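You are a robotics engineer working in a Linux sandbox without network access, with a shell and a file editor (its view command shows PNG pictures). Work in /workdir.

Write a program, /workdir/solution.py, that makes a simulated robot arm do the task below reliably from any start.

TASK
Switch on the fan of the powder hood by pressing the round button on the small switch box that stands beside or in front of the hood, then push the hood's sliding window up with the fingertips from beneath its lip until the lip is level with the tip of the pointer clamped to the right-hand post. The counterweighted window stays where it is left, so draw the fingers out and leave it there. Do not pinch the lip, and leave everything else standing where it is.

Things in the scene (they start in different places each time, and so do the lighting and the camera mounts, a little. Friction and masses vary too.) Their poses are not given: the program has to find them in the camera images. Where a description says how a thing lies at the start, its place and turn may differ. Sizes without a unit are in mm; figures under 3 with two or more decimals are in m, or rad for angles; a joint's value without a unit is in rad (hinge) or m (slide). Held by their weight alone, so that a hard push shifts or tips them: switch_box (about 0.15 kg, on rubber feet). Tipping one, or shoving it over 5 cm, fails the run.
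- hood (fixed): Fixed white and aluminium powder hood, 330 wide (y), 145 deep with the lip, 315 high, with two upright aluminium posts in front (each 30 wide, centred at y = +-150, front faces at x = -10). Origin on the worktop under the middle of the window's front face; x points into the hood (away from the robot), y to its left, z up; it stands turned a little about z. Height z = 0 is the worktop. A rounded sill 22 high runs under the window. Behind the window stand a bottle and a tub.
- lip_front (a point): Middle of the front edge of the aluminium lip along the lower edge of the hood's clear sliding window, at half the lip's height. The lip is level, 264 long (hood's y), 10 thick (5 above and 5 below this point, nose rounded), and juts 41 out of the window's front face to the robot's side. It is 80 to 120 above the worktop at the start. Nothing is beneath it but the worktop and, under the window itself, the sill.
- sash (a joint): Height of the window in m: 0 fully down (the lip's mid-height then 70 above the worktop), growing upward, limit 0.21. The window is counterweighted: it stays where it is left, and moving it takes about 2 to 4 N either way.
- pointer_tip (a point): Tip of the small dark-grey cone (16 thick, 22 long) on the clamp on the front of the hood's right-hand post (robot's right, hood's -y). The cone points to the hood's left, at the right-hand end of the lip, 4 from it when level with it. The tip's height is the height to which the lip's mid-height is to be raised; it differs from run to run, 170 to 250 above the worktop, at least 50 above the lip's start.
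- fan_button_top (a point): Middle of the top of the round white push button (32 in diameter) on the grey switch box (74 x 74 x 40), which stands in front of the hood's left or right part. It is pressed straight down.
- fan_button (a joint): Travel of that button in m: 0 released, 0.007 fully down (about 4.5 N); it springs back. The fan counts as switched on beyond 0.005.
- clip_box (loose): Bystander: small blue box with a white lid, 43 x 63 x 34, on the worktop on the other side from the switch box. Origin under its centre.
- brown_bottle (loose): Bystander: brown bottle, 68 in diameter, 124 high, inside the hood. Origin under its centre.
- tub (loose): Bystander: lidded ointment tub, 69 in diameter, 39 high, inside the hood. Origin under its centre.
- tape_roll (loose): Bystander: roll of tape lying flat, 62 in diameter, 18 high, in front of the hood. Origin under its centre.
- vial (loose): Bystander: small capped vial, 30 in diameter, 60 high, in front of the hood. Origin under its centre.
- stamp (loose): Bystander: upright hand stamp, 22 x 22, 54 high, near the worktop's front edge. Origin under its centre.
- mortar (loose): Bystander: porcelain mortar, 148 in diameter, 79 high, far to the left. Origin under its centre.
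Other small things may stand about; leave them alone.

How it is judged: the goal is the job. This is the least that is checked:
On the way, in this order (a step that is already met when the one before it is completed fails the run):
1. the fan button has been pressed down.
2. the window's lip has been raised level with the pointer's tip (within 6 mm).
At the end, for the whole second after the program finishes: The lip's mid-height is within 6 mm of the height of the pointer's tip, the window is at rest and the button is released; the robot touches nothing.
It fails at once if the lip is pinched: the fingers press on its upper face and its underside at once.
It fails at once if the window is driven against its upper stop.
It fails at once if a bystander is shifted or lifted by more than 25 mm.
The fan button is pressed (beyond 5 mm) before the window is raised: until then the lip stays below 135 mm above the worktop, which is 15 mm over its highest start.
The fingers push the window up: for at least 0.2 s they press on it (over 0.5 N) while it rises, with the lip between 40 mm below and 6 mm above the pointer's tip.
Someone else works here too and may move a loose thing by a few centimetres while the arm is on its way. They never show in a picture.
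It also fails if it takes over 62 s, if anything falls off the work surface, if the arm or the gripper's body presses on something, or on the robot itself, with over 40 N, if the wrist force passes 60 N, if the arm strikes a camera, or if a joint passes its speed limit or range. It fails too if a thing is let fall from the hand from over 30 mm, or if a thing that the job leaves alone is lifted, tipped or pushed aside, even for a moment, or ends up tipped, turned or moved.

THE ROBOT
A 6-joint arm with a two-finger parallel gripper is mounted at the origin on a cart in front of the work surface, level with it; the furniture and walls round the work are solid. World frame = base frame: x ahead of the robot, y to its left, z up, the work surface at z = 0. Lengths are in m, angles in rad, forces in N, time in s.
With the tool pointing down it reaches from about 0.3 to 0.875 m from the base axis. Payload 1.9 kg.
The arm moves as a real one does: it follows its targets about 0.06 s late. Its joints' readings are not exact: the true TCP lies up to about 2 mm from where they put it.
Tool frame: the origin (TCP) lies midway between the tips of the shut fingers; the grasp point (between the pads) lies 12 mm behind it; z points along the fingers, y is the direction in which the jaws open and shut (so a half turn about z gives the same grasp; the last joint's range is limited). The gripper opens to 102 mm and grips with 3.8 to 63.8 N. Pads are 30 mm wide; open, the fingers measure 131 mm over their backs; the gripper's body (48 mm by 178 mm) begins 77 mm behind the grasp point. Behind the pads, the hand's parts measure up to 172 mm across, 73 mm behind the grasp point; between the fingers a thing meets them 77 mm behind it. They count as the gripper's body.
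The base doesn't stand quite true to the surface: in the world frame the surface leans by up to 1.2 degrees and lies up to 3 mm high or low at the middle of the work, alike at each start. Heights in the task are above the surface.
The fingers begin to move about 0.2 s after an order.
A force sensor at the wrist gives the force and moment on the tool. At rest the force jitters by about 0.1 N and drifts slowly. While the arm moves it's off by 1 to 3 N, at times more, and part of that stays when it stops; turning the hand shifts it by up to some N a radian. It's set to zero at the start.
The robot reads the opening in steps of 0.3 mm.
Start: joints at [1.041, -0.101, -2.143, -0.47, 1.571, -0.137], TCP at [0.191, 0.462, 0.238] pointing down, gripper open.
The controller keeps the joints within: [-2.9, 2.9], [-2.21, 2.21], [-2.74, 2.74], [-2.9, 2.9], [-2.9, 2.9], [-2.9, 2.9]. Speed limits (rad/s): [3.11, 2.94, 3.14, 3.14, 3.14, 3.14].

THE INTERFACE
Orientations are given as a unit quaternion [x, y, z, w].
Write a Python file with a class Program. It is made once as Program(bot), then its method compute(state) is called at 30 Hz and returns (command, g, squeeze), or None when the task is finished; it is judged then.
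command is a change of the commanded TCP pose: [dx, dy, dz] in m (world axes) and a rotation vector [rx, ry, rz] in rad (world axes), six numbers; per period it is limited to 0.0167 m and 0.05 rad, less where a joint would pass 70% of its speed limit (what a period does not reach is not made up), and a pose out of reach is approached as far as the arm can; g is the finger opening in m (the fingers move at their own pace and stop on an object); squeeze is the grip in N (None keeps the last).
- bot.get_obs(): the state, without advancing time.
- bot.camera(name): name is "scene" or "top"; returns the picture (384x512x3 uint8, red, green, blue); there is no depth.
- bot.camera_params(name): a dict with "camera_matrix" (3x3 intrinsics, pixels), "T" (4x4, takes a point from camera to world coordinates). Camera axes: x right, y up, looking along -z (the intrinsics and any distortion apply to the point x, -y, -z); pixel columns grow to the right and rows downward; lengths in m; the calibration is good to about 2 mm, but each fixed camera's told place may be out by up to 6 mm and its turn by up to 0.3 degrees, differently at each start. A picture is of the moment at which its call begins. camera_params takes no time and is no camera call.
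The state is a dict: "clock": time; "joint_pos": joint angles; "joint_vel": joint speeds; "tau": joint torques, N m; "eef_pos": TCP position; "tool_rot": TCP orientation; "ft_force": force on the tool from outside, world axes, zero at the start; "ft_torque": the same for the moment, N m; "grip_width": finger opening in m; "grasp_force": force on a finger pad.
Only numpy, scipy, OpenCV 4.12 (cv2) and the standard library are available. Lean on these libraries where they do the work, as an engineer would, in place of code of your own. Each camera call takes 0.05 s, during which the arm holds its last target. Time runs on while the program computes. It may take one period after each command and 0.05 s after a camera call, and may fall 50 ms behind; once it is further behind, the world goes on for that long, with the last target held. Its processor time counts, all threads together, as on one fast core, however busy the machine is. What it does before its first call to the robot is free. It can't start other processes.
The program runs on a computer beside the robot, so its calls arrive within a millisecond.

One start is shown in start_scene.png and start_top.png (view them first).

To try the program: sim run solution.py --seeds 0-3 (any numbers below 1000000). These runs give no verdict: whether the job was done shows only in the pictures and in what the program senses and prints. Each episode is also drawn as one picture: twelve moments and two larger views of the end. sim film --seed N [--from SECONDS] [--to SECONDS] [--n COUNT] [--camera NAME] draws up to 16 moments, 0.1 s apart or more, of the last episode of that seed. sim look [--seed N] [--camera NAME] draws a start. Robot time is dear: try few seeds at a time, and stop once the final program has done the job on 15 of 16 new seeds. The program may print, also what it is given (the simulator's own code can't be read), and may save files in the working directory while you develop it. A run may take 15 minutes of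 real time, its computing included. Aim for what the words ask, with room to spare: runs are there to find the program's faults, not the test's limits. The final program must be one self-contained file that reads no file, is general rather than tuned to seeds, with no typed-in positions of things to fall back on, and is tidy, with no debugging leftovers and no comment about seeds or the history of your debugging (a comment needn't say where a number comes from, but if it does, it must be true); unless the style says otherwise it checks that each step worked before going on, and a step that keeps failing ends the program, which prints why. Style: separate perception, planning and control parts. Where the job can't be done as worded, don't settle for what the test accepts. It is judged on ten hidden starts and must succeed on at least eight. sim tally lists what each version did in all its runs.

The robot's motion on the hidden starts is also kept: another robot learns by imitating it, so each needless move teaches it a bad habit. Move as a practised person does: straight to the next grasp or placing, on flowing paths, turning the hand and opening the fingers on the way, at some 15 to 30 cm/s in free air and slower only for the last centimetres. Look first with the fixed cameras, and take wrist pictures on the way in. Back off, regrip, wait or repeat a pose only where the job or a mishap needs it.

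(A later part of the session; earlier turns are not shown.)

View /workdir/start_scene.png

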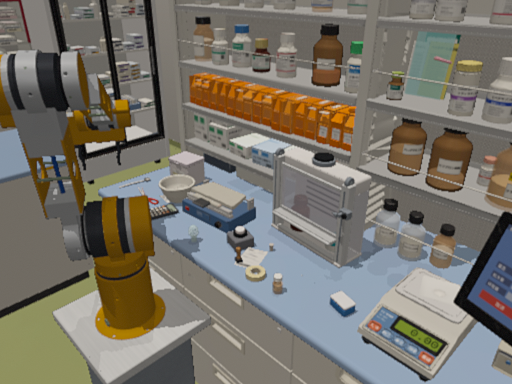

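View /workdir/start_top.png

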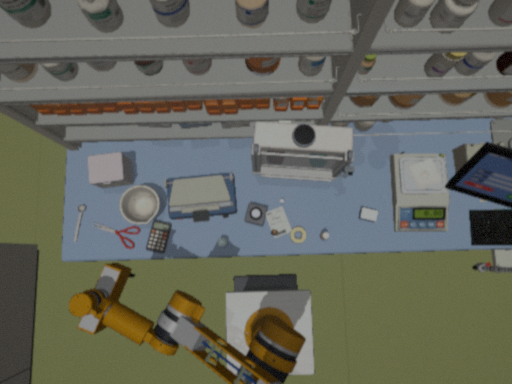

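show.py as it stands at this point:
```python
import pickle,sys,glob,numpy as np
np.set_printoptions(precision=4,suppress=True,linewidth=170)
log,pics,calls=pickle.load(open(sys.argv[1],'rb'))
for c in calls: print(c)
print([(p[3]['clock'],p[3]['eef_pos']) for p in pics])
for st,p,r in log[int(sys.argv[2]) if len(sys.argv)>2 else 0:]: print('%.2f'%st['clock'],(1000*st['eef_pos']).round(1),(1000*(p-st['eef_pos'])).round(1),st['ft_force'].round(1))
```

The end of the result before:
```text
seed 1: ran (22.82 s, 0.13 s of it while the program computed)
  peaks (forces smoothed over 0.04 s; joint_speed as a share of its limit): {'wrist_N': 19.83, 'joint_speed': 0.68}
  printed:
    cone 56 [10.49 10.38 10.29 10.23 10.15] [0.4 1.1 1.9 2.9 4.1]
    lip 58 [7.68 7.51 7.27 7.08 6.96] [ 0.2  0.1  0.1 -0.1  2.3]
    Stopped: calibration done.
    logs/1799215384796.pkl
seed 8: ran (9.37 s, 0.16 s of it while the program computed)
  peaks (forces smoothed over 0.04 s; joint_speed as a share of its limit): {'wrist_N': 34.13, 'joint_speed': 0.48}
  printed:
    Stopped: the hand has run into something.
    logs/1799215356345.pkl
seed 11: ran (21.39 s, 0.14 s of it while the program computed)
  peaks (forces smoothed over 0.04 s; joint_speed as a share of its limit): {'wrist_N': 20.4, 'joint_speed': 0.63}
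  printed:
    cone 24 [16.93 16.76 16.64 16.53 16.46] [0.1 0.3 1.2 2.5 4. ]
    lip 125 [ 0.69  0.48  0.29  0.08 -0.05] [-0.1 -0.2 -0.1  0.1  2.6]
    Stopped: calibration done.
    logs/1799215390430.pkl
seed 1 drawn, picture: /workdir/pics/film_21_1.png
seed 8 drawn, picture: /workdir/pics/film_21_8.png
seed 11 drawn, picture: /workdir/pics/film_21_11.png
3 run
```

```bash
cd /workdir; python3 show.py logs/1799215356345.pkl 110; python3 show.py logs/1799215390430.pkl 60 | head -220
```

```text
('find_stack_near', (array([ 0.668, -0.073,  0.315]), np.float32(0.912746)))
('find_stack_near', (array([ 0.661, -0.076,  0.315]), np.float32(0.95346653)))
('find_stack', (array([ 0.6611, -0.0766,  0.3176]), (array([ 0.668, -0.073,  0.315]), array([ 0.661, -0.076,  0.315]))))
('find_hood', {'origin': array([ 0.6044, -0.0847,  0.0027]), 'axes': array([[ 0.9986, -0.0522, -0.0011],
       [ 0.0522,  0.9984,  0.0203],
       [-0.    , -0.0203,  0.9998]])})
('find_pointer', np.float64(0.20416239618740908))
('track_lip', np.float64(0.10950000000000004))
('find_lip', np.float64(0.10950000000000004))
('find_stack_near', (array([ 0.47 , -0.369,  0.066]), np.float32(0.8884857)))
('find_stack_near', (array([ 0.458, -0.375,  0.066]), np.float32(0.8217501)))
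('find_stack', (array([ 0.458 , -0.3736,  0.0751]), (array([ 0.47 , -0.369,  0.066]), array([ 0.458, -0.375,  0.066]))))
('find_stack_near', (array([ 0.47 , -0.369,  0.066]), np.float32(0.8927877)))
('plan_push', {'pitch': 0.8549197525010381})
[(0.0, array([0.1911, 0.4615, 0.2377])), (0.05, array([0.1911, 0.4615, 0.2377])), (4.1583, array([ 0.4565, -0.3732,  0.1202]))]
3.92 [ 455.5 -356.1  156.1] [  2.3  -8.9 -14. ] [ 1.8 -0.2 -1.6]
3.96 [ 455.6 -360.1  151.4] [  2.2  -7.4 -14.7] [ 0.7  1.2 -0.3]
3.99 [ 455.8 -363.6  146.6] [  2.2  -5.9 -15.3] [-0.3  1.4  0.1]
4.03 [ 455.9 -366.5  141.5] [  2.1  -4.4 -15.8] [-0.9  2.3  0.9]
4.06 [ 456.  -368.9  136.2] [  2.   -3.1 -15.9] [-0.4  1.8 -0.1]
4.09 [ 456.1 -370.7  130.8] [  1.9  -2.  -15.6] [-1.1  1.7 -0.9]
4.12 [ 456.3 -372.2  125.5] [  1.7  -0.9 -15.1] [-0.2  0.7 -0.7]
4.16 [ 456.5 -373.2  120.2] [  1.5  -0.2 -14.1] [-0.4  0.3 -0.3]
4.24 [ 455.6 -372.8  108.3] [ 2.5 -0.7 -6.1] [-1.4  1.  -2.6]
4.28 [ 455.7 -372.9  106.4] [ 2.3 -0.7 -7.5] [-0.8  1.6 -1.6]
4.31 [ 456.6 -373.7  105.4] [ 1.4  0.2 -9.2] [0.  0.7 0.7]
4.34 [ 457.4 -374.6  103.8] [  0.6   1.  -10. ] [-0.2  1.6  0. ]
4.38 [ 457.8 -374.9  101.3] [ 0.2  1.3 -9.4] [-0.8  1.8  0.1]
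4.41 [ 457.8 -374.8   98.3] [ 0.2  1.2 -7.9] [-0.7  0.9  0.9]
4.44 [ 457.6 -374.4   95.2] [ 0.4  0.8 -6.1] [-0.2  0.4 -0. ]
4.47 [ 457.5 -374.    92.6] [ 0.6  0.3 -4.5] [-1.3  0.5 -0.2]
4.51 [ 457.4 -373.6   90.5] [ 0.7 -0.  -3.4] [-0.2  0.5 -0.2]
4.54 [ 457.4 -373.4   89. ] [ 0.6 -0.2 -2.8] [-0.4  1.6 -0.6]
4.58 [ 457.6 -373.4   88.1] [ 0.4 -0.3 -2.7] [-0.3  1.2 -0. ]
4.61 [ 457.8 -373.4   87.5] [ 0.2 -0.2 -2.9] [-0.6  1.3  0.6]
4.64 [ 458.1 -373.5   87. ] [-0.  -0.2 -3.2] [-0.3  1.1  0.2]
4.67 [ 458.3 -373.6   86.6] [-0.3 -0.1 -3.6] [-0.2  1.6  0.5]
4.71 [ 458.4 -373.6   86. ] [-0.4 -0.  -3.9] [-0.5  1.3  0.1]
4.74 [ 458.6 -373.6   85.3] [-0.5  0.  -4.1] [-0.1  1.4 -0.3]
4.78 [ 458.6 -373.6   84.5] [-0.5 -0.  -4. ] [-0.1  1.6 -0.3]
4.81 [ 458.6 -373.5   83.6] [-0.5 -0.1 -4. ] [-0.2  1.5 -0.1]
4.84 [ 458.5 -373.5   82.6] [-0.5 -0.1 -3.8] [0.  1.9 0.7]
4.88 [ 458.5 -373.4   81.6] [-0.4 -0.2 -3.6] [0.3 1.6 0.3]
4.91 [ 458.4 -373.3   80.6] [-0.4 -0.3 -3.5] [-0.   1.3  0.5]
4.94 [ 458.4 -373.3   79.6] [-0.3 -0.3 -3.3] [-0.7  1.9  0.4]
4.97 [ 458.3 -373.2   78.6] [-0.3 -0.4 -3.2] [-0.9  0.9  0.2]
5.01 [ 458.3 -373.2   77.7] [-0.3 -0.4 -3.1] [-0.8  0.9 -0.2]
5.04 [ 458.3 -373.2   76.9] [-0.3 -0.4 -3.1] [-0.5  1.   0.3]
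5.08 [ 458.3 -373.2   76. ] [-0.3 -0.4 -3. ] [-1.   1.3 -0.3]
5.11 [ 458.3 -373.2   75.1] [-0.3 -0.4 -3. ] [-0.9  1.4 -0.1]
5.14 [ 458.3 -373.2   74.3] [-0.3 -0.4 -3. ] [-0.4  0.9  0.1]
5.17 [ 458.3 -373.2   73.5] [-0.3 -0.4 -3. ] [-0.6  0.4  0.2]
5.21 [ 458.3 -373.2   72.6] [-0.3 -0.4 -3. ] [-0.4  0.9  0. ]
5.24 [ 458.3 -373.2   71.8] [-0.3 -0.4 -3. ] [-0.2  1.3 -0.1]
5.28 [ 458.3 -373.2   71. ] [-0.3 -0.4 -3. ] [-0.6  1.9 -0.3]
5.31 [ 458.3 -373.2   70.1] [-0.3 -0.4 -3. ] [-0.7  1.3  0. ]
5.34 [ 458.3 -373.2   69.3] [-0.3 -0.4 -3. ] [-0.9  1.  -0.1]
5.38 [ 458.3 -373.2   68.4] [-0.3 -0.4 -3. ] [-0.8  0.5 -0.6]
5.41 [ 458.3 -373.2   67.6] [-0.3 -0.4 -3. ] [-1.2  1.4  1.4]
5.44 [ 458.3 -373.2   66.8] [-0.3 -0.4 -3. ] [-1.4  1.7  1.9]
5.47 [ 458.4 -373.2   66. ] [-0.3 -0.4 -3.1] [-1.6  1.7  2. ]
5.51 [ 458.4 -373.3   65.2] [-0.3 -0.4 -3.1] [-1.8  2.   2.5]
5.54 [ 458.3 -373.3   64.4] [-0.3 -0.3 -3.1] [-2.6  2.1  2.5]
5.58 [ 458.4 -373.3   63.6] [-0.4 -0.3 -2.7] [-2.5  1.9  3.2]
5.61 [ 458.4 -373.3   62.8] [-0.4 -0.3 -2.2] [-2.   1.6  3.7]
5.64 [ 458.4 -373.3   62.1] [-0.4 -0.3 -1.8] [-2.   1.5  3.7]
5.67 [ 458.4 -373.3   61.6] [-0.3 -0.3 -1.6] [-2.1  1.1  3.6]
5.71 [ 458.4 -373.3   61.2] [-0.4 -0.3 -1.6] [-2.1  1.8  4.6]
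5.74 [ 458.5 -373.4   61.1] [-0.5 -0.2 -1.4] [-4.5  4.   9.8]
5.78 [ 458.6 -373.5   61.1] [-0.6 -0.1 -1.1] [-3.6  4.2  9.9]
5.81 [ 458.7 -373.6   61.1] [-0.6 -0.  -0.6] [-3.7  4.5 10.3]
5.84 [ 458.7 -373.6   61.1] [-0.6  0.   0.1] [-3.8  4.4  9.8]
5.88 [ 458.7 -373.6   61.2] [-0.7  0.1  1. ] [-2.6  3.2  5.5]
5.91 [ 458.6 -373.6   61.4] [-0.6  0.2  2.2] [-0.8  1.3  3.9]
5.94 [ 458.6 -373.5   62. ] [-0.5  0.4  3.6] [0.5 0.1 3.8]
5.97 [ 458.5 -373.4   62.8] [-0.4  0.7  5.1] [ 1.4 -1.2  2.8]
6.01 [ 458.4 -373.1   64.1] [-0.1  1.1  6.6] [ 0.9 -0.4  2.5]
6.04 [ 458.3 -372.8   65.9] [0.2 1.8 8.1] [-0.7 -1.   1.1]
6.08 [ 458.2 -372.1   68.2] [0.6 2.7 9.4] [-1.1 -1.1  0. ]
6.11 [ 458.3 -371.    71. ] [ 0.9  3.7 10.4] [-0.7  0.2  0.1]
6.14 [ 458.5 -369.7   74.3] [ 1.3  5.  10.9] [-0.6  0.1 -1. ]
6.17 [ 458.8 -368.1   78.2] [ 1.6  6.7 10.9] [ 0.2  1.3 -0. ]
6.21 [ 459.3 -366.1   82.4] [ 1.9  8.7 10.5] [-1.6  1.5  0.9]
6.24 [ 460.  -363.5   86.8] [ 2.1 10.7  9.7] [-1.2  1.   1.2]
6.28 [ 460.7 -360.1   91. ] [ 2.5 12.6  9. ] [-0.6  0.5  0.3]
6.31 [ 461.4 -355.9   94.8] [ 3.  14.4  8.3] [ 0.   1.4 -0.4]
6.34 [ 462.4 -351.2   98.7] [ 3.4 16.1  7.4] [1.6 2.4 0.3]
6.38 [ 463.5 -345.9  102.3] [ 3.6 17.7  6.4] [ 0.2  1.4 -0.6]
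6.41 [ 464.8 -339.9  105.7] [ 3.8 19.   5.4] [ 0.3 -0.   0.3]
6.44 [ 466.2 -333.3  108.7] [ 4.  20.   4.4] [-1.1 -0.3  0.7]
6.47 [ 467.7 -326.3  111.5] [ 4.1 20.7  3.4] [-0.6 -0.   0.8]
6.51 [ 469.3 -318.9  113.9] [ 4.2 21.2  2.5] [ 0.2 -0.8  0.5]
6.54 [ 471.  -311.1  116. ] [ 4.2 21.4  1.6] [-0.3  0.1 -0.8]
6.58 [ 472.7 -303.3  117.8] [ 4.2 21.5  0.8] [ 0.9  1.6 -0.8]
6.61 [ 474.4 -295.3  119.3] [ 4.2 21.5  0.2] [1.1 2.3 1.3]
6.64 [ 476.2 -287.2  120.6] [ 4.2 21.5 -0.5] [-0.6  2.6  0.8]
6.67 [ 477.9 -279.1  121.6] [ 4.2 21.4 -1. ] [-0.6  2.   0. ]
6.71 [ 479.7 -271.1  122.4] [ 4.2 21.4 -1.5] [ 2.   0.5 -0.3]
6.74 [ 481.4 -263.   123.1] [ 4.2 21.4 -1.9] [0.5 2.5 0.5]
6.78 [ 483.1 -255.   123.6] [ 4.2 21.3 -2.3] [-0.4  1.6  1.1]
6.81 [ 484.9 -247.   124.1] [ 4.2 21.4 -2.9] [-2.2  0.8 -0.3]
6.84 [ 486.8 -239.   124.5] [ 4.2 21.4 -3.5] [-2.  -0.1 -0.8]
6.88 [ 488.6 -231.   124.8] [ 4.2 21.5 -4. ] [-2.4 -1.   1. ]
6.91 [ 490.4 -223.1  125. ] [ 4.2 21.5 -4.5] [-1.5  1.2  1.1]
6.94 [ 492.3 -215.1  124.9] [ 4.2 21.5 -4.9] [-1.7  1.8  2.3]
6.97 [ 494.1 -207.1  124.6] [ 4.3 21.5 -5.2] [-0.2  0.3 -0.1]
7.01 [ 495.9 -199.1  124.2] [ 4.3 21.5 -5.5] [0.7 2.1 0.3]
7.04 [ 497.8 -191.2  123.7] [ 4.4 21.5 -5.8] [-0.   2.6  0.2]
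7.08 [ 499.6 -183.2  123.1] [ 4.5 21.4 -6. ] [ 1.2  1.2 -1.5]
7.11 [ 501.5 -175.2  122.4] [ 4.6 21.3 -6.3] [0.1 1.6 0. ]
7.14 [ 503.4 -167.3  121.5] [ 4.7 21.  -6.5] [0.2 2.2 1. ]
7.17 [ 505.4 -159.4  120.5] [ 4.8 20.6 -6.7] [0.2 1.1 0.6]
7.21 [ 507.4 -151.6  119.4] [ 4.9 20.  -6.9] [-2.9  1.7 -0.1]
7.24 [ 509.4 -144.   118.1] [ 4.9 19.1 -7. ] [-1.1  0.3 -1.2]
7.28 [ 511.4 -136.5  116.6] [ 4.9 17.9 -7.1] [ 0.6  0.6 -2.6]
7.31 [ 513.4 -129.3  115. ] [ 4.9 16.5 -7.1] [ 1.   2.2 -1.7]
7.34 [ 515.2 -122.4  113.1] [ 5.1 14.8 -7. ] [-0.3  1.7 -2.7]
7.38 [ 516.9 -115.8  111. ] [ 5.3 12.9 -6.7] [-1.3  1.7 -2.6]
7.41 [ 518.7 -109.9  108.8] [ 5.5 11.  -6.4] [-3.2  0.9 -2. ]
7.44 [ 520.5 -104.5  106.6] [ 5.7  9.2 -6.2] [-2.4  1.7 -1.1]
7.47 [522.4 -99.9 104.4] [ 5.9  7.4 -6.2] [-1.3  3.1  1.8]
7.51 [524.3 -95.9 102.2] [ 6.1  5.8 -6.3] [0.  2.3 1.8]
7.54 [526.3 -92.4  99.9] [ 6.5  4.2 -6.6] [0.5 1.8 1.1]
7.58 [528.4 -89.6  97.6] [ 7.1  2.6 -6.9] [-0.9  2.5  0.2]
7.61 [530.6 -87.4  95.1] [ 7.8  0.9 -7. ] [-0.7  3.  -0.6]
7.64 [533.1 -85.7  92.4] [ 8.5 -0.6 -6.7] [-1.4  2.5 -0.8]
7.67 [535.7 -84.7  89.5] [ 9.3 -1.4 -5.9] [-1.5  2.4 -0.1]
7.71 [538.6 -84.2  86.6] [ 9.8 -1.8 -4.5] [-1.4  2.8 -1.1]
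7.74 [541.7 -84.2  83.7] [10.1 -1.7 -2.8] [ 0.1  1.8 -0.1]
7.78 [544.9 -84.3  81.3] [ 9.9 -1.4 -1.2] [ 0.2  3.  -0.9]
7.81 [548.2 -84.5  79.4] [ 9.4 -1.1  0.2] [0.5 1.7 0.1]
7.84 [551.5 -84.6  78.2] [ 8.5 -0.9  1.2] [-1.2  2.1 -0.9]
7.88 [554.6 -84.6  77.6] [ 7.4 -0.8  1.8] [-0.1  1.5 -1. ]
7.91 [557.4 -84.5  77.5] [ 6.3 -0.7  2. ] [-0.1  0.7 -1.6]
7.94 [559.9 -84.4  77.9] [ 5.2 -0.7  1.8] [-0.6  0.1 -2.1]
7.97 [562.1 -84.4  79. ] [ 4.3 -0.7  1.2] [-0.3  1.3 -0.1]
8.01 [564.  -84.2  79.9] [ 3.5 -0.8  1. ] [-0.6  1.8  0.2]
8.04 [565.5 -84.2  80.5] [ 2.5 -0.8  1.6] [-1.   1.7 -1.4]
8.07 [566.1 -84.3  80.5] [ 1.9 -0.7  1.6] [-36.5   5.    0.8]
('find_stack_near', (array([ 0.624, -0.192,  0.315]), np.float32(0.90765166)))
('find_stack_near', (array([ 0.631, -0.186,  0.315]), np.float32(0.9389214)))
('find_stack', (array([ 0.6323, -0.1868,  0.3108]), (array([ 0.624, -0.192,  0.315]), array([ 0.631, -0.186,  0.315]))))
('find_hood', {'origin': array([ 0.5754, -0.1832, -0.0042]), 'axes': array([[ 0.9961,  0.0885,  0.0014],
       [-0.0886,  0.9959,  0.0156],
       [ 0.    , -0.0156,  0.9999]])})
('find_pointer', np.float64(0.17328408409317936))
('track_lip', np.float64(0.08700000000000002))
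('find_lip', np.float64(0.08700000000000002))
('find_stack_near', (array([ 0.48 , -0.051,  0.066]), np.float32(0.8786842)))
('find_stack_near', (array([ 0.484, -0.046,  0.066]), np.float32(0.84530556)))
('find_stack', (array([ 0.4848, -0.0464,  0.0616]), (array([ 0.48 , -0.051,  0.066]), array([ 0.484, -0.046,  0.066]))))
('find_stack_near', (array([ 0.48 , -0.051,  0.066]), np.float32(0.88058347)))
('plan_push', {'pitch': 0.9329563128923375})
[(0.0, array([0.1911, 0.4615, 0.2377])), (0.05, array([0.1911, 0.4615, 0.2377])), (3.1083, array([ 0.4842, -0.0469,  0.1065])), (6.4917, array([ 0.5396, -0.1788,  0.056 ])), (6.7083, array([ 0.5389, -0.1785,  0.0613])), (6.925, array([ 0.5384, -0.1783,  0.0667])), (7.1417, array([ 0.5384, -0.1783,  0.0735])), (7.3583, array([ 0.5385, -0.1782,  0.0804])), (7.575, array([ 0.5386, -0.1781,  0.0872])), (7.7917, array([ 0.5386, -0.178 ,  0.094 ])), (8.0083, array([ 0.5386, -0.178 ,  0.1007])), (8.225, array([ 0.5386, -0.1779,  0.1074])), (8.4417, array([ 0.5386, -0.1778,  0.114 ])), (8.6583, array([ 0.5386, -0.1777,  0.1207])), (8.875, array([ 0.5386, -0.1776,  0.1274])), (9.4917, array([ 0.5389, -0.1775,  0.1374])), (10.2417, array([ 0.509, -0.175,  0.136]))]
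2.24 [427.5 103.1 209.9] [ 10.2 -21.8  -6.1] [-1.1  0.4 -0.3]
2.27 [431.   94.8 208. ] [ 10.1 -21.8  -6.3] [ 0.  -0.4  0.1]
2.31 [434.5  86.5 206. ] [  9.9 -21.9  -6.7] [ 0.1 -1.7  0.2]
2.34 [438.   78.2 204. ] [  9.6 -21.9  -7.1] [ 0.7 -1.2 -0.6]
2.38 [441.4  69.8 201.9] [  9.4 -21.8  -7.6] [ 1.7  0.7 -0.6]
2.41 [444.6  61.5 199.6] [  9.2 -21.8  -8. ] [ 1.1 -2.5  1.4]
2.44 [447.8  53.2 197.2] [  8.9 -21.6  -8.6] [-0.1 -0.8  1.4]
2.48 [451.   45.  194.6] [  8.7 -21.4  -9.2] [ 0.4 -1.2  1.3]
2.51 [454.   36.8 191.8] [  8.5 -21.1  -9.9] [-0.9 -0.1  1.6]
2.54 [457.   28.6 188.9] [  8.3 -20.5 -10.6] [-0.6 -0.6  3.1]
2.58 [459.9  20.5 185.7] [  8.  -19.7 -11.2] [-0.5 -0.6  0.9]
2.61 [462.6  12.7 182.3] [  7.6 -18.6 -11.9] [-1.   0.4  1. ]
2.64 [465.3   5.1 178.6] [  7.2 -17.3 -12.5] [0.1 0.3 1.1]
2.67 [467.9  -2.1 174.7] [  6.7 -15.8 -13.1] [-0.4 -0.4  0.4]
2.71 [470.3  -8.9 170.5] [  6.1 -14.1 -13.5] [-0.4 -0.1  0.1]
2.74 [472.4 -15.1 166. ] [  5.6 -12.4 -13.9] [-0.2 -1.  -0.4]
2.77 [474.4 -20.8 161.4] [  5.1 -10.7 -14.4] [ 1.  -0.5  2.1]
2.81 [476.2 -25.8 156.6] [  4.5  -9.1 -14.9] [ 3.1 -2.7  0.3]
2.84 [478.  -30.3 151.9] [  3.8  -7.6 -15.7] [ 0.6 -0.8  1.4]
2.88 [479.7 -34.2 147.1] [  2.9  -6.1 -16.7] [-0.3 -1.4  0.4]
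2.91 [481.2 -37.6 142. ] [  2.1  -4.6 -17.6] [-0.3 -0.4  1. ]
2.94 [482.3 -40.3 136.6] [  1.5  -3.3 -18.1] [ 0.4 -0.8  1.8]
2.98 [483.1 -42.6 130.8] [  1.   -2.1 -18.3] [-0.  -0.6  1.1]
3.01 [483.8 -44.3 124.9] [  0.7  -1.1 -17.9] [0.1 0.6 0.7]
3.04 [484.1 -45.6 118.7] [  0.5  -0.2 -17.1] [ 1.1 -0.6  0.6]
3.08 [484.2 -46.4 112.5] [  0.5   0.3 -15.7] [ 0.3 -0.4  1.6]
3.11 [484.2 -46.9 106.5] [  0.6   0.6 -14.1] [-0.3 -0.3  1.2]
3.19 [482.2 -46.8  93.9] [ 2.6  0.4 -5.3] [-1.3  0.1 -2.8]
3.23 [482.4 -46.8  92.1] [ 2.4  0.4 -6.8] [-0.6 -0.3 -0.9]
3.26 [483.9 -47.2  91.2] [ 0.9  0.7 -8.7] [0.7 0.1 0.1]
3.29 [485.1 -47.4  89.7] [-0.3  1.  -9.4] [-0.2 -0.2  0.8]
3.33 [485.5 -47.5  87.1] [-0.7  1.1 -8.8] [ 0.7 -0.1  0.2]
3.36 [485.3 -47.5  84.1] [-0.4  1.1 -7.3] [-0.5  1.2 -0.5]
3.39 [484.9 -47.4  81.2] [-0.   1.  -5.6] [-0.4  0.4 -0.8]
3.42 [484.5 -47.3  78.7] [ 0.3  0.9 -4.2] [ 0.5  0.3 -0.2]
3.46 [484.3 -47.3  76.9] [ 0.5  0.9 -3.3] [ 0.2 -0.2  0.6]
3.49 [484.3 -47.2  75.6] [ 0.5  0.8 -2.8] [ 0.1 -0.2  0.3]
3.52 [484.5 -47.2  74.7] [ 0.3  0.7 -2.8] [-0.1 -0.2  0.6]
3.56 [484.8 -47.1  74.1] [ 0.   0.6 -3. ] [-0.7  0.1  0.5]
3.59 [485.  -47.   73.6] [-0.2  0.6 -3.4] [-0.4 -0.1  0.4]
3.62 [485.3 -46.9  73.1] [-0.5  0.4 -3.7] [0.2 0.1 0.5]
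3.66 [485.5 -46.8  72.6] [-0.6  0.3 -4. ] [-0.8  0.6  0.7]
3.69 [485.5 -46.7  71.8] [-0.7  0.2 -4.1] [-0.9  0.8  0.6]
3.73 [485.6 -46.5  71. ] [-0.7  0.1 -4.1] [-0.9  0.6  0.3]
3.76 [485.5 -46.4  70. ] [-0.7 -0.  -4. ] [-0.3  0.6  0.2]
3.79 [485.4 -46.3  69. ] [-0.6 -0.1 -3.8] [ 0.1  0.4 -0.3]
3.83 [485.3 -46.3  68. ] [-0.5 -0.2 -3.6] [ 0.1  0.2 -0.6]
3.86 [485.3 -46.2  67. ] [-0.5 -0.2 -3.5] [ 0.2  0.3 -0.2]
3.89 [485.2 -46.1  66.1] [-0.4 -0.3 -3.3] [ 0.3  0.4 -0.4]
3.92 [485.2 -46.1  65.1] [-0.3 -0.3 -3.2] [-0.2  0.5  0. ]
3.96 [485.1 -46.1  64.2] [-0.3 -0.3 -3.1] [0.  0.8 0.1]
3.99 [485.2 -46.1  63.4] [-0.4 -0.3 -3.1] [-0.5  0.5  2.1]
4.03 [485.2 -46.1  62.5] [-0.4 -0.3 -3.1] [-1.3  0.3  2.1]
4.06 [485.2 -46.1  61.7] [-0.4 -0.3 -3.1] [-1.9 -0.3  2.2]
4.09 [485.2 -46.1  60.9] [-0.4 -0.3 -3.1] [-2.  -1.1  2.6]
4.12 [485.2 -46.1  60.1] [-0.4 -0.3 -3.2] [-2.9 -0.9  2.6]
4.16 [485.2 -46.1  59.2] [-0.4 -0.3 -3.2] [-2.8 -1.   2.8]
4.19 [485.2 -46.1  58.4] [-0.4 -0.3 -2.7] [-3.3 -0.7  3.2]
4.22 [485.2 -46.1  57.6] [-0.4 -0.3 -2.2] [-2.9 -0.6  4.2]
4.26 [485.2 -46.1  56.8] [-0.4 -0.3 -1.8] [-2.3 -0.8  4.8]
4.29 [485.4 -46.2  56.6] [-0.6 -0.2 -1.4] [-12.    1.3  19.5]
4.33 [485.7 -46.3  56.6] [-0.9 -0.2 -1.1] [-9.8  1.4 19.1]
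4.36 [485.8 -46.3  56.6] [-1.  -0.1 -0.7] [-9.4  1.7 18.9]
4.39 [485.8 -46.2  56.6] [-1.  -0.2 -0. ] [-9.3  1.4 16.2]
4.42 [485.8 -46.2  56.8] [-1.  -0.2  0.8] [-3.8  0.1  8.2]
4.46 [485.7 -46.2  57. ] [-0.9 -0.3  2.1] [ 1.4 -0.9  4. ]
4.49 [485.6 -46.2  57.5] [-0.8 -0.4  3.4] [ 2.1 -1.1  4. ]
4.53 [485.4 -46.1  58.3] [-0.6 -0.6  5. ] [ 2.  -0.3  3.4]
4.56 [485.1 -46.   59.4] [-0.3 -1.1  6.7] [ 1.1 -0.5  2.2]
4.59 [485.  -45.9  61.2] [-0.3 -1.7  8.1] [ 1.2 -0.1  1.7]
4.62 [485.  -45.9  63.7] [-0.3 -2.6  9.3] [-1.4  0.6  0.6]
4.66 [484.9 -45.9  66.6] [-0.3 -3.8 10.2] [-0.7  0.6 -0.2]
4.69 [484.8 -46.3  70.1] [-0.3 -5.  10.7] [-1.   0.1 -1. ]
4.72 [484.8 -47.1  74.1] [-0.5 -6.3 10.7] [-1.8  1.  -1.4]
4.76 [484.9 -48.4  78.4] [-0.8 -7.7 10.2] [-0.9  1.6 -0.7]
4.79 [484.8 -50.   82.6] [-0.9 -9.1  9.5] [-0.7  1.8  0.1]
4.83 [484.6 -52.1  86.8] [ -0.9 -10.3   8.5] [-0.8  0.9 -0.4]
4.86 [484.7 -54.7  91.1] [ -1.2 -11.4   7.2] [0.2 1.3 0.4]
4.89 [484.8 -57.9  95.1] [ -1.6 -12.2   5.6] [-0.7  0.7  0.6]
4.92 [484.8 -61.6  98.7] [ -1.8 -12.7   4.1] [ 0.2  0.7 -0.1]
4.96 [484.7 -65.6 101.8] [ -1.9 -13.1   2.8] [ 0.7 -0.8  0.5]
4.99 [484.5 -69.8 104.4] [ -1.9 -13.4   1.7] [ 0.6 -1.8  0.4]
5.03 [484.3 -74.2 106.6] [ -1.9 -13.5   0.7] [-0.9 -1.5  0.6]
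5.06 [484.  -78.7 108.3] [ -1.9 -13.6  -0.3] [-2.4 -1.4  1.2]
5.09 [483.8 -83.4 109.9] [ -1.8 -13.6  -1.2] [-2.8  0.6  0.7]
5.12 [483.7 -88.1 111.1] [ -1.8 -13.6  -2.1] [-1.7  1.8  1.9]
5.16 [483.5 -92.8 112. ] [ -1.7 -13.6  -2.9] [-0.7  1.2  0.4]
5.19 [483.4 -97.5 112.6] [ -1.6 -13.6  -3.5] [-0.1  1.6  0.3]
5.22 [ 483.2 -102.2  112.9] [ -1.5 -13.6  -4. ] [-0.5  1.8 -0.7]
5.26 [ 483.1 -107.   112.9] [ -1.3 -13.5  -4.5] [-0.6 -1.1  1.5]
5.29 [ 483.  -111.7  112.7] [ -1.1 -13.4  -5. ] [-0.3 -0.8  0.7]
5.33 [ 482.9 -116.5  112.3] [ -1.  -13.3  -5.5] [-1.5  1.   0.4]
5.36 [ 482.9 -121.2  111.7] [ -0.7 -13.2  -5.9] [-0.4  0.9 -0.1]
5.39 [ 483.  -125.8  110.9] [ -0.5 -13.   -6.4] [-0.9  1.4  1.1]
5.42 [ 483.1 -130.5  109.9] [ -0.2 -12.9  -6.9] [-0.2  0.9  1.2]
5.46 [ 483.3 -135.1  108.7] [  0.2 -12.6  -7.5] [-0.3  0.4 -0.6]
5.49 [ 483.6 -139.6  107.3] [  0.6 -12.2  -8.1] [ 0.2  0.6 -0.8]
5.53 [ 484.  -144.1  105.7] [  1.1 -11.7  -8.9] [0.7 1.2 0.6]
5.56 [ 484.4 -148.4  103.7] [  1.8 -11.1  -9.5] [-0.2  1.4  0.7]
5.59 [ 484.8 -152.4  101.3] [  2.7 -10.5 -10. ] [-2.1 -0.8  0.4]
5.62 [ 485.5 -156.3   98.6] [  3.6  -9.6 -10.6] [-1.4  0.2 -0.3]
5.66 [ 486.5 -160.    95.7] [  4.4  -8.5 -11.1] [-1.2  0.7 -1.9]
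5.69 [ 487.8 -163.4   92.4] [  5.1  -7.2 -11.6] [-1.8 -1.8 -1.6]
5.72 [ 489.3 -166.4   88.9] [  5.8  -5.9 -11.8] [-2.  -2.3  0.2]
5.76 [ 491.  -169.    85.1] [  6.5  -4.7 -11.7] [-1.7 -2.5  0.4]
5.79 [ 492.9 -171.2   81. ] [  7.2  -3.6 -11.4] [-1.7 -1.3 -0.6]
5.83 [ 495.1 -172.8   76.7] [  8.   -2.6 -10.8] [-1.5 -1.7 -0.7]
5.86 [ 497.4 -174.    72.4] [  8.6  -1.9 -10. ] [-0.6 -1.3  1.3]
5.89 [ 499.9 -174.9   68.2] [ 9.3 -1.5 -9. ] [-0.2 -0.4 -0. ]
5.92 [ 502.6 -175.4   64. ] [10.  -1.3 -7.7] [ 0.2  0.8 -1. ]
5.96 [ 505.5 -175.8   60.1] [10.5 -1.2 -6.2] [-0.8 -0.3 -0.8]
5.99 [ 508.5 -176.2   56.5] [10.9 -1.1 -4.5] [-1.  -0.  -1.5]
6.03 [ 511.7 -176.6   53.2] [11.  -1.  -2.8] [-0.9 -0.9 -1.6]
6.06 [ 515.1 -176.9   50.6] [10.6 -1.  -1.1] [-1.   0.3 -0.6]
6.09 [ 518.4 -177.2   48.5] [ 9.9 -1.   0.2] [-1.2 -0.   0.3]
6.12 [ 521.7 -177.4   47.1] [ 8.9 -0.9  1.2] [ 0.  -0.5  0.1]
6.16 [ 524.8 -177.6   46.3] [ 7.8 -0.9  1.8] [ 0.3 -0.3 -0.4]
6.19 [ 527.5 -177.8   46. ] [ 6.7 -0.9  2.2] [-0.7  0.3 -0. ]
6.22 [ 530.  -178.1   46.2] [ 5.7 -0.8  2.2] [-0.5 -0.1 -1.2]
6.26 [ 532.1 -178.3   46.7] [ 4.8 -0.7  2. ] [-0.2 -0.  -1.6]
6.29 [ 534.1 -178.4   47.9] [ 4.  -0.6  1.6] [-0.6 -0.1 -0.4]
6.33 [ 535.7 -178.5   48.8] [ 2.8 -0.6  1.8] [-0.1 -0.4 -0.8]
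6.36 [ 537.1 -178.5   49.6] [ 1.4 -0.5  2.3] [-0.5 -0.6 -0.7]
6.39 [ 538.2 -178.5   50.7] [ 0.4 -0.5  2.5] [-0.7  0.1 -1. ]
6.42 [ 539.  -178.6   52.3] [-0.4 -0.4  2.3] [-0.3  0.3 -1.6]
6.46 [ 539.4 -178.7   54.2] [-0.9 -0.3  1.7] [-1.4 -0.2 -1.6]
6.49 [ 539.6 -178.8   56. ] [-1.1 -0.2  1.2] [-1.9  0.5 -1.1]
6.58 [ 539.8 -178.9   59.6] [-1.2  0.  -1.1] [-0.7  0.3  0.3]
6.61 [ 539.7 -178.9   60.1] [-1.2  0.  -0.2] [-0.9  0.5  0. ]
6.64 [ 539.5 -178.8   60.2] [-0.9 -0.1  1.1] [-0.9  0.8 -0.4]
6.67 [ 539.1 -178.6   60.5] [-0.5 -0.2  2.1] [-0.7  0.3 -1.1]
6.71 [ 538.9 -178.5   61.3] [-0.3 -0.4  2.6] [-0.1  0.6 -1.6]
6.79 [ 538.9 -178.5   64.1] [-0.3 -0.3  1.2] [-1.5  1.  -1.8]
6.83 [ 538.8 -178.5   64.6] [-0.3 -0.3  2. ] [-1.1  1.6 -2.8]
6.86 [ 538.7 -178.4   65. ] [-0.1 -0.3  3. ] [-1.   0.5 -3.3]
6.89 [ 538.5 -178.4   65.6] [ 0.1 -0.4  3.6] [-0.7  0.2 -2.9]
6.92 [ 538.4 -178.3   66.7] [ 0.2 -0.4  3.9] [-0.4 -0.8 -2.6]
7.01 [ 538.6 -178.4   70.3] [-0.  -0.3  1.6] [-5.9  3.2 -1.5]
7.04 [ 538.6 -178.4   71. ] [-0.  -0.3  2.2] [-5.3  2.8 -2.4]
7.08 [ 538.5 -178.3   71.5] [ 0.1 -0.3  3.1] [-2.9  1.1 -3. ]
7.11 [ 538.4 -178.3   72.3] [ 0.2 -0.4  3.6] [-2.2  0.3 -3.2]
7.14 [ 538.4 -178.3   73.5] [ 0.2 -0.4  3.7] [-2.3  0.8 -2.7]
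7.22 [ 538.7 -178.4   77.2] [-0.1 -0.3  1.4] [-8.1  3.  -1.9]
7.26 [ 538.7 -178.3   77.8] [-0.1 -0.3  2.1] [-6.8  2.2 -2.5]
7.29 [ 538.5 -178.2   78.3] [ 0.1 -0.4  3. ] [-3.9  0.4 -3.1]
7.33 [ 538.5 -178.2   79.2] [ 0.1 -0.3  3.4] [-3.3 -0.1 -4. ]
7.36 [ 538.5 -178.2   80.4] [ 0.1 -0.3  3.6] [-3.5  0.9 -4.2]
7.44 [ 538.8 -178.3   84. ] [-0.2 -0.2  1.3] [-9.8  2.6 -1.7]
7.47 [ 538.7 -178.3   84.7] [-0.1 -0.2  1.9] [-8.3  1.7 -2.7]
7.51 [ 538.6 -178.2   85.1] [ 0.  -0.3  2.8] [-5.3  1.  -3.2]
7.54 [ 538.5 -178.1   85.9] [ 0.1 -0.3  3.3] [-4.2  0.  -3.5]
7.58 [ 538.6 -178.1   87.2] [ 0.1 -0.3  3.4] [-5.   0.9 -3.2]
7.66 [ 538.8 -178.2   90.8] [-0.2 -0.2  1.1] [-10.    3.1  -1.3]
7.69 [ 538.7 -178.1   91.4] [-0.1 -0.3  1.8] [-8.7  2.  -1.9]
7.72 [ 538.6 -178.1   91.9] [ 0.  -0.3  2.7] [-5.3  0.2 -3.4]
7.76 [ 538.6 -178.    92.7] [ 0.1 -0.3  3.2] [-4.6 -0.1 -2.7]
7.79 [ 538.6 -178.    94. ] [ 0.  -0.3  3.3] [-4.3  0.5 -2.7]
7.88 [ 538.8 -178.1   97.6] [-0.2 -0.2  1. ] [-10.7   2.   -1.4]
7.91 [ 538.8 -178.    98.2] [-0.1 -0.2  1.7] [-9.4  1.1 -2.7]
7.94 [ 538.6 -178.    98.6] [ 0.  -0.3  2.6] [-6.4  0.8 -3.4]
7.97 [ 538.6 -178.    99.5] [ 0.  -0.3  3.1] [-5.2  0.8 -2.7]
8.01 [ 538.6 -178.   100.7] [ 0.  -0.3  3.2] [-5.7  0.5 -3.2]
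8.09 [ 538.8 -178.   104.3] [-0.2 -0.2  1. ] [-11.    2.3  -1.6]
8.12 [ 538.8 -178.   104.9] [-0.1 -0.2  1.6] [-8.8  1.3 -2.5]
8.16 [ 538.6 -177.9  105.3] [-0.  -0.3  2.6] [-5.2  0.2 -3.5]
8.19 [ 538.6 -177.9  106.2] [ 0.1 -0.3  3.1] [-4.9 -0.4 -3.6]
8.22 [ 538.6 -177.9  107.4] [ 0.  -0.2  3.2] [-5.4  0.2 -2.7]
8.31 [ 538.8 -177.9  111. ] [-0.2 -0.2  1. ] [-9.8  1.9 -1.8]
8.34 [ 538.8 -177.9  111.6] [-0.1 -0.2  1.6] [-9.   0.9 -2.4]
8.38 [ 538.6 -177.8  112. ] [ 0.  -0.3  2.6] [-6.3 -0.5 -3.3]
8.41 [ 538.6 -177.8  112.8] [ 0.1 -0.2  3.1] [-5.2 -0.4 -3.1]
8.44 [ 538.6 -177.8  114. ] [ 0.  -0.2  3.2] [-6.1 -0.2 -3.4]
8.53 [ 538.8 -177.9  117.6] [-0.2 -0.1  0.9] [-10.3   1.5  -2.6]
8.56 [ 538.8 -177.8  118.3] [-0.1 -0.2  1.6] [-9.   0.8 -2.5]
8.59 [ 538.6 -177.7  118.7] [ 0.  -0.2  2.6] [-6.3 -0.1 -3.6]
8.62 [ 538.6 -177.7  119.5] [ 0.1 -0.2  3.1] [-5.4 -0.5 -3.1]
8.66 [ 538.6 -177.7  120.7] [ 0.  -0.2  3.2] [-5.4  0.3 -2.7]
8.74 [ 538.8 -177.8  124.3] [-0.2 -0.1  0.9] [-10.6   2.1  -1.8]
8.78 [ 538.8 -177.7  125. ] [-0.1 -0.1  1.6] [-8.9  1.1 -2.3]
8.81 [ 538.6 -177.6  125.4] [ 0.  -0.2  2.5] [-6.2 -0.3 -2.9]
8.84 [ 538.6 -177.6  126.2] [ 0.1 -0.2  3.1] [-5.6 -0.8 -2.7]
8.88 [ 538.6 -177.6  127.4] [ 0.1 -0.2  3.2] [-4.7 -0.7 -2.5]
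8.96 [ 538.8 -177.7  131. ] [-0.2 -0.1  0.9] [-10.8   1.1  -1.9]
8.99 [ 538.8 -177.6  131.6] [-0.1 -0.1  1.6] [-8.8  0.6 -2.4]
9.03 [ 538.6 -177.6  132. ] [ 0.1 -0.2  2.5] [-6.2 -0.9 -3.3]
9.06 [ 538.6 -177.5  132.8] [ 0.1 -0.2  2.5] [-5.3 -0.9 -3.2]
9.09 [ 538.6 -177.5  134. ] [ 0.1 -0.2  1.3] [-6.1 -0.4 -3.3]
9.12 [ 538.7 -177.6  135.5] [-0.  -0.2 -0.2] [-8.  -0.7 -2.9]
9.16 [ 538.8 -177.6  136.9] [-0.1 -0.1 -1.5] [-9.8  0.7 -2.2]
9.19 [ 538.9 -177.6  137.7] [-0.2 -0.1 -2.3] [-10.7   1.2  -1.3]
9.22 [ 538.8 -177.6  137.8] [-0.2 -0.1 -2.5] [-9.9  1.  -1.8]
9.26 [ 538.8 -177.6  137.8] [-0.1 -0.2 -2.4] [-9.4  1.  -0.6]
9.29 [ 538.8 -177.6  137.7] [-0.1 -0.2 -2.3] [-8.7  0.9  0.9]
9.32 [ 538.8 -177.6  137.6] [-0.1 -0.2 -2.2] [-6.5  0.5  0.5]
9.36 [ 538.8 -177.6  137.5] [-0.1 -0.2 -2.2] [-5.4  0.2  0.2]
9.39 [ 538.8 -177.5  137.5] [-0.1 -0.2 -2.2] [-4.9  0.2  0.2]
9.43 [ 538.8 -177.5  137.5] [-0.1 -0.2 -2.1] [-4.9  0.2  0.5]
9.46 [ 538.8 -177.5  137.4] [-0.1 -0.2 -2.1] [-4.   0.1  0.2]
9.49 [ 538.9 -177.5  137.4] [-0.3 -0.2 -2. ] [-3.7  0.3 -0. ]
9.57 [ 539.  -177.4  137.1] [-0.6 -0.3 -1.7] [-2.4 -0.2 -0.1]
9.61 [ 539.  -177.3  136.9] [-1.1 -0.3 -1.6] [-1.2  0.1 -0.2]
9.64 [ 539.  -177.2  136.9] [-1.8 -0.4 -1.5] [-0.5  0.4 -0.4]
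9.68 [ 539.  -177.2  136.7] [-2.8 -0.3 -1.4] [-0.3  0.2 -0.4]
9.71 [ 538.8 -177.   136.8] [-4.  -0.4 -1.4] [-0.4 -0.  -0.5]
9.74 [ 538.2 -176.6  136.8] [-5.3 -0.6 -1.4] [-0.8  0.7 -0.4]
Traceback (most recent call last):
  File "/workdir/show.py", line 6, in <module>
    for st,p,r in log[int(sys.argv[2]) if len(sys.argv)>2 else 0:]: print('%.2f'%st['clock'],(1000*st['eef_pos']).round(1),(1000*(p-st['eef_pos'])).round(1),st['ft_force'].round(1))
                                                                    ~~~~~^^^^^^^^^^^^^^^^^^^^^^^^^^^^^^^^^^^^^^^^^^^^^^^^^^^^^^^^^^^^^^^^^^^^^^^^^^^^^^^^^^^^^^^^^^^^^^^^^^^^^^^^^^^^
BrokenPipeError: [Errno 32] Broken pipe
```

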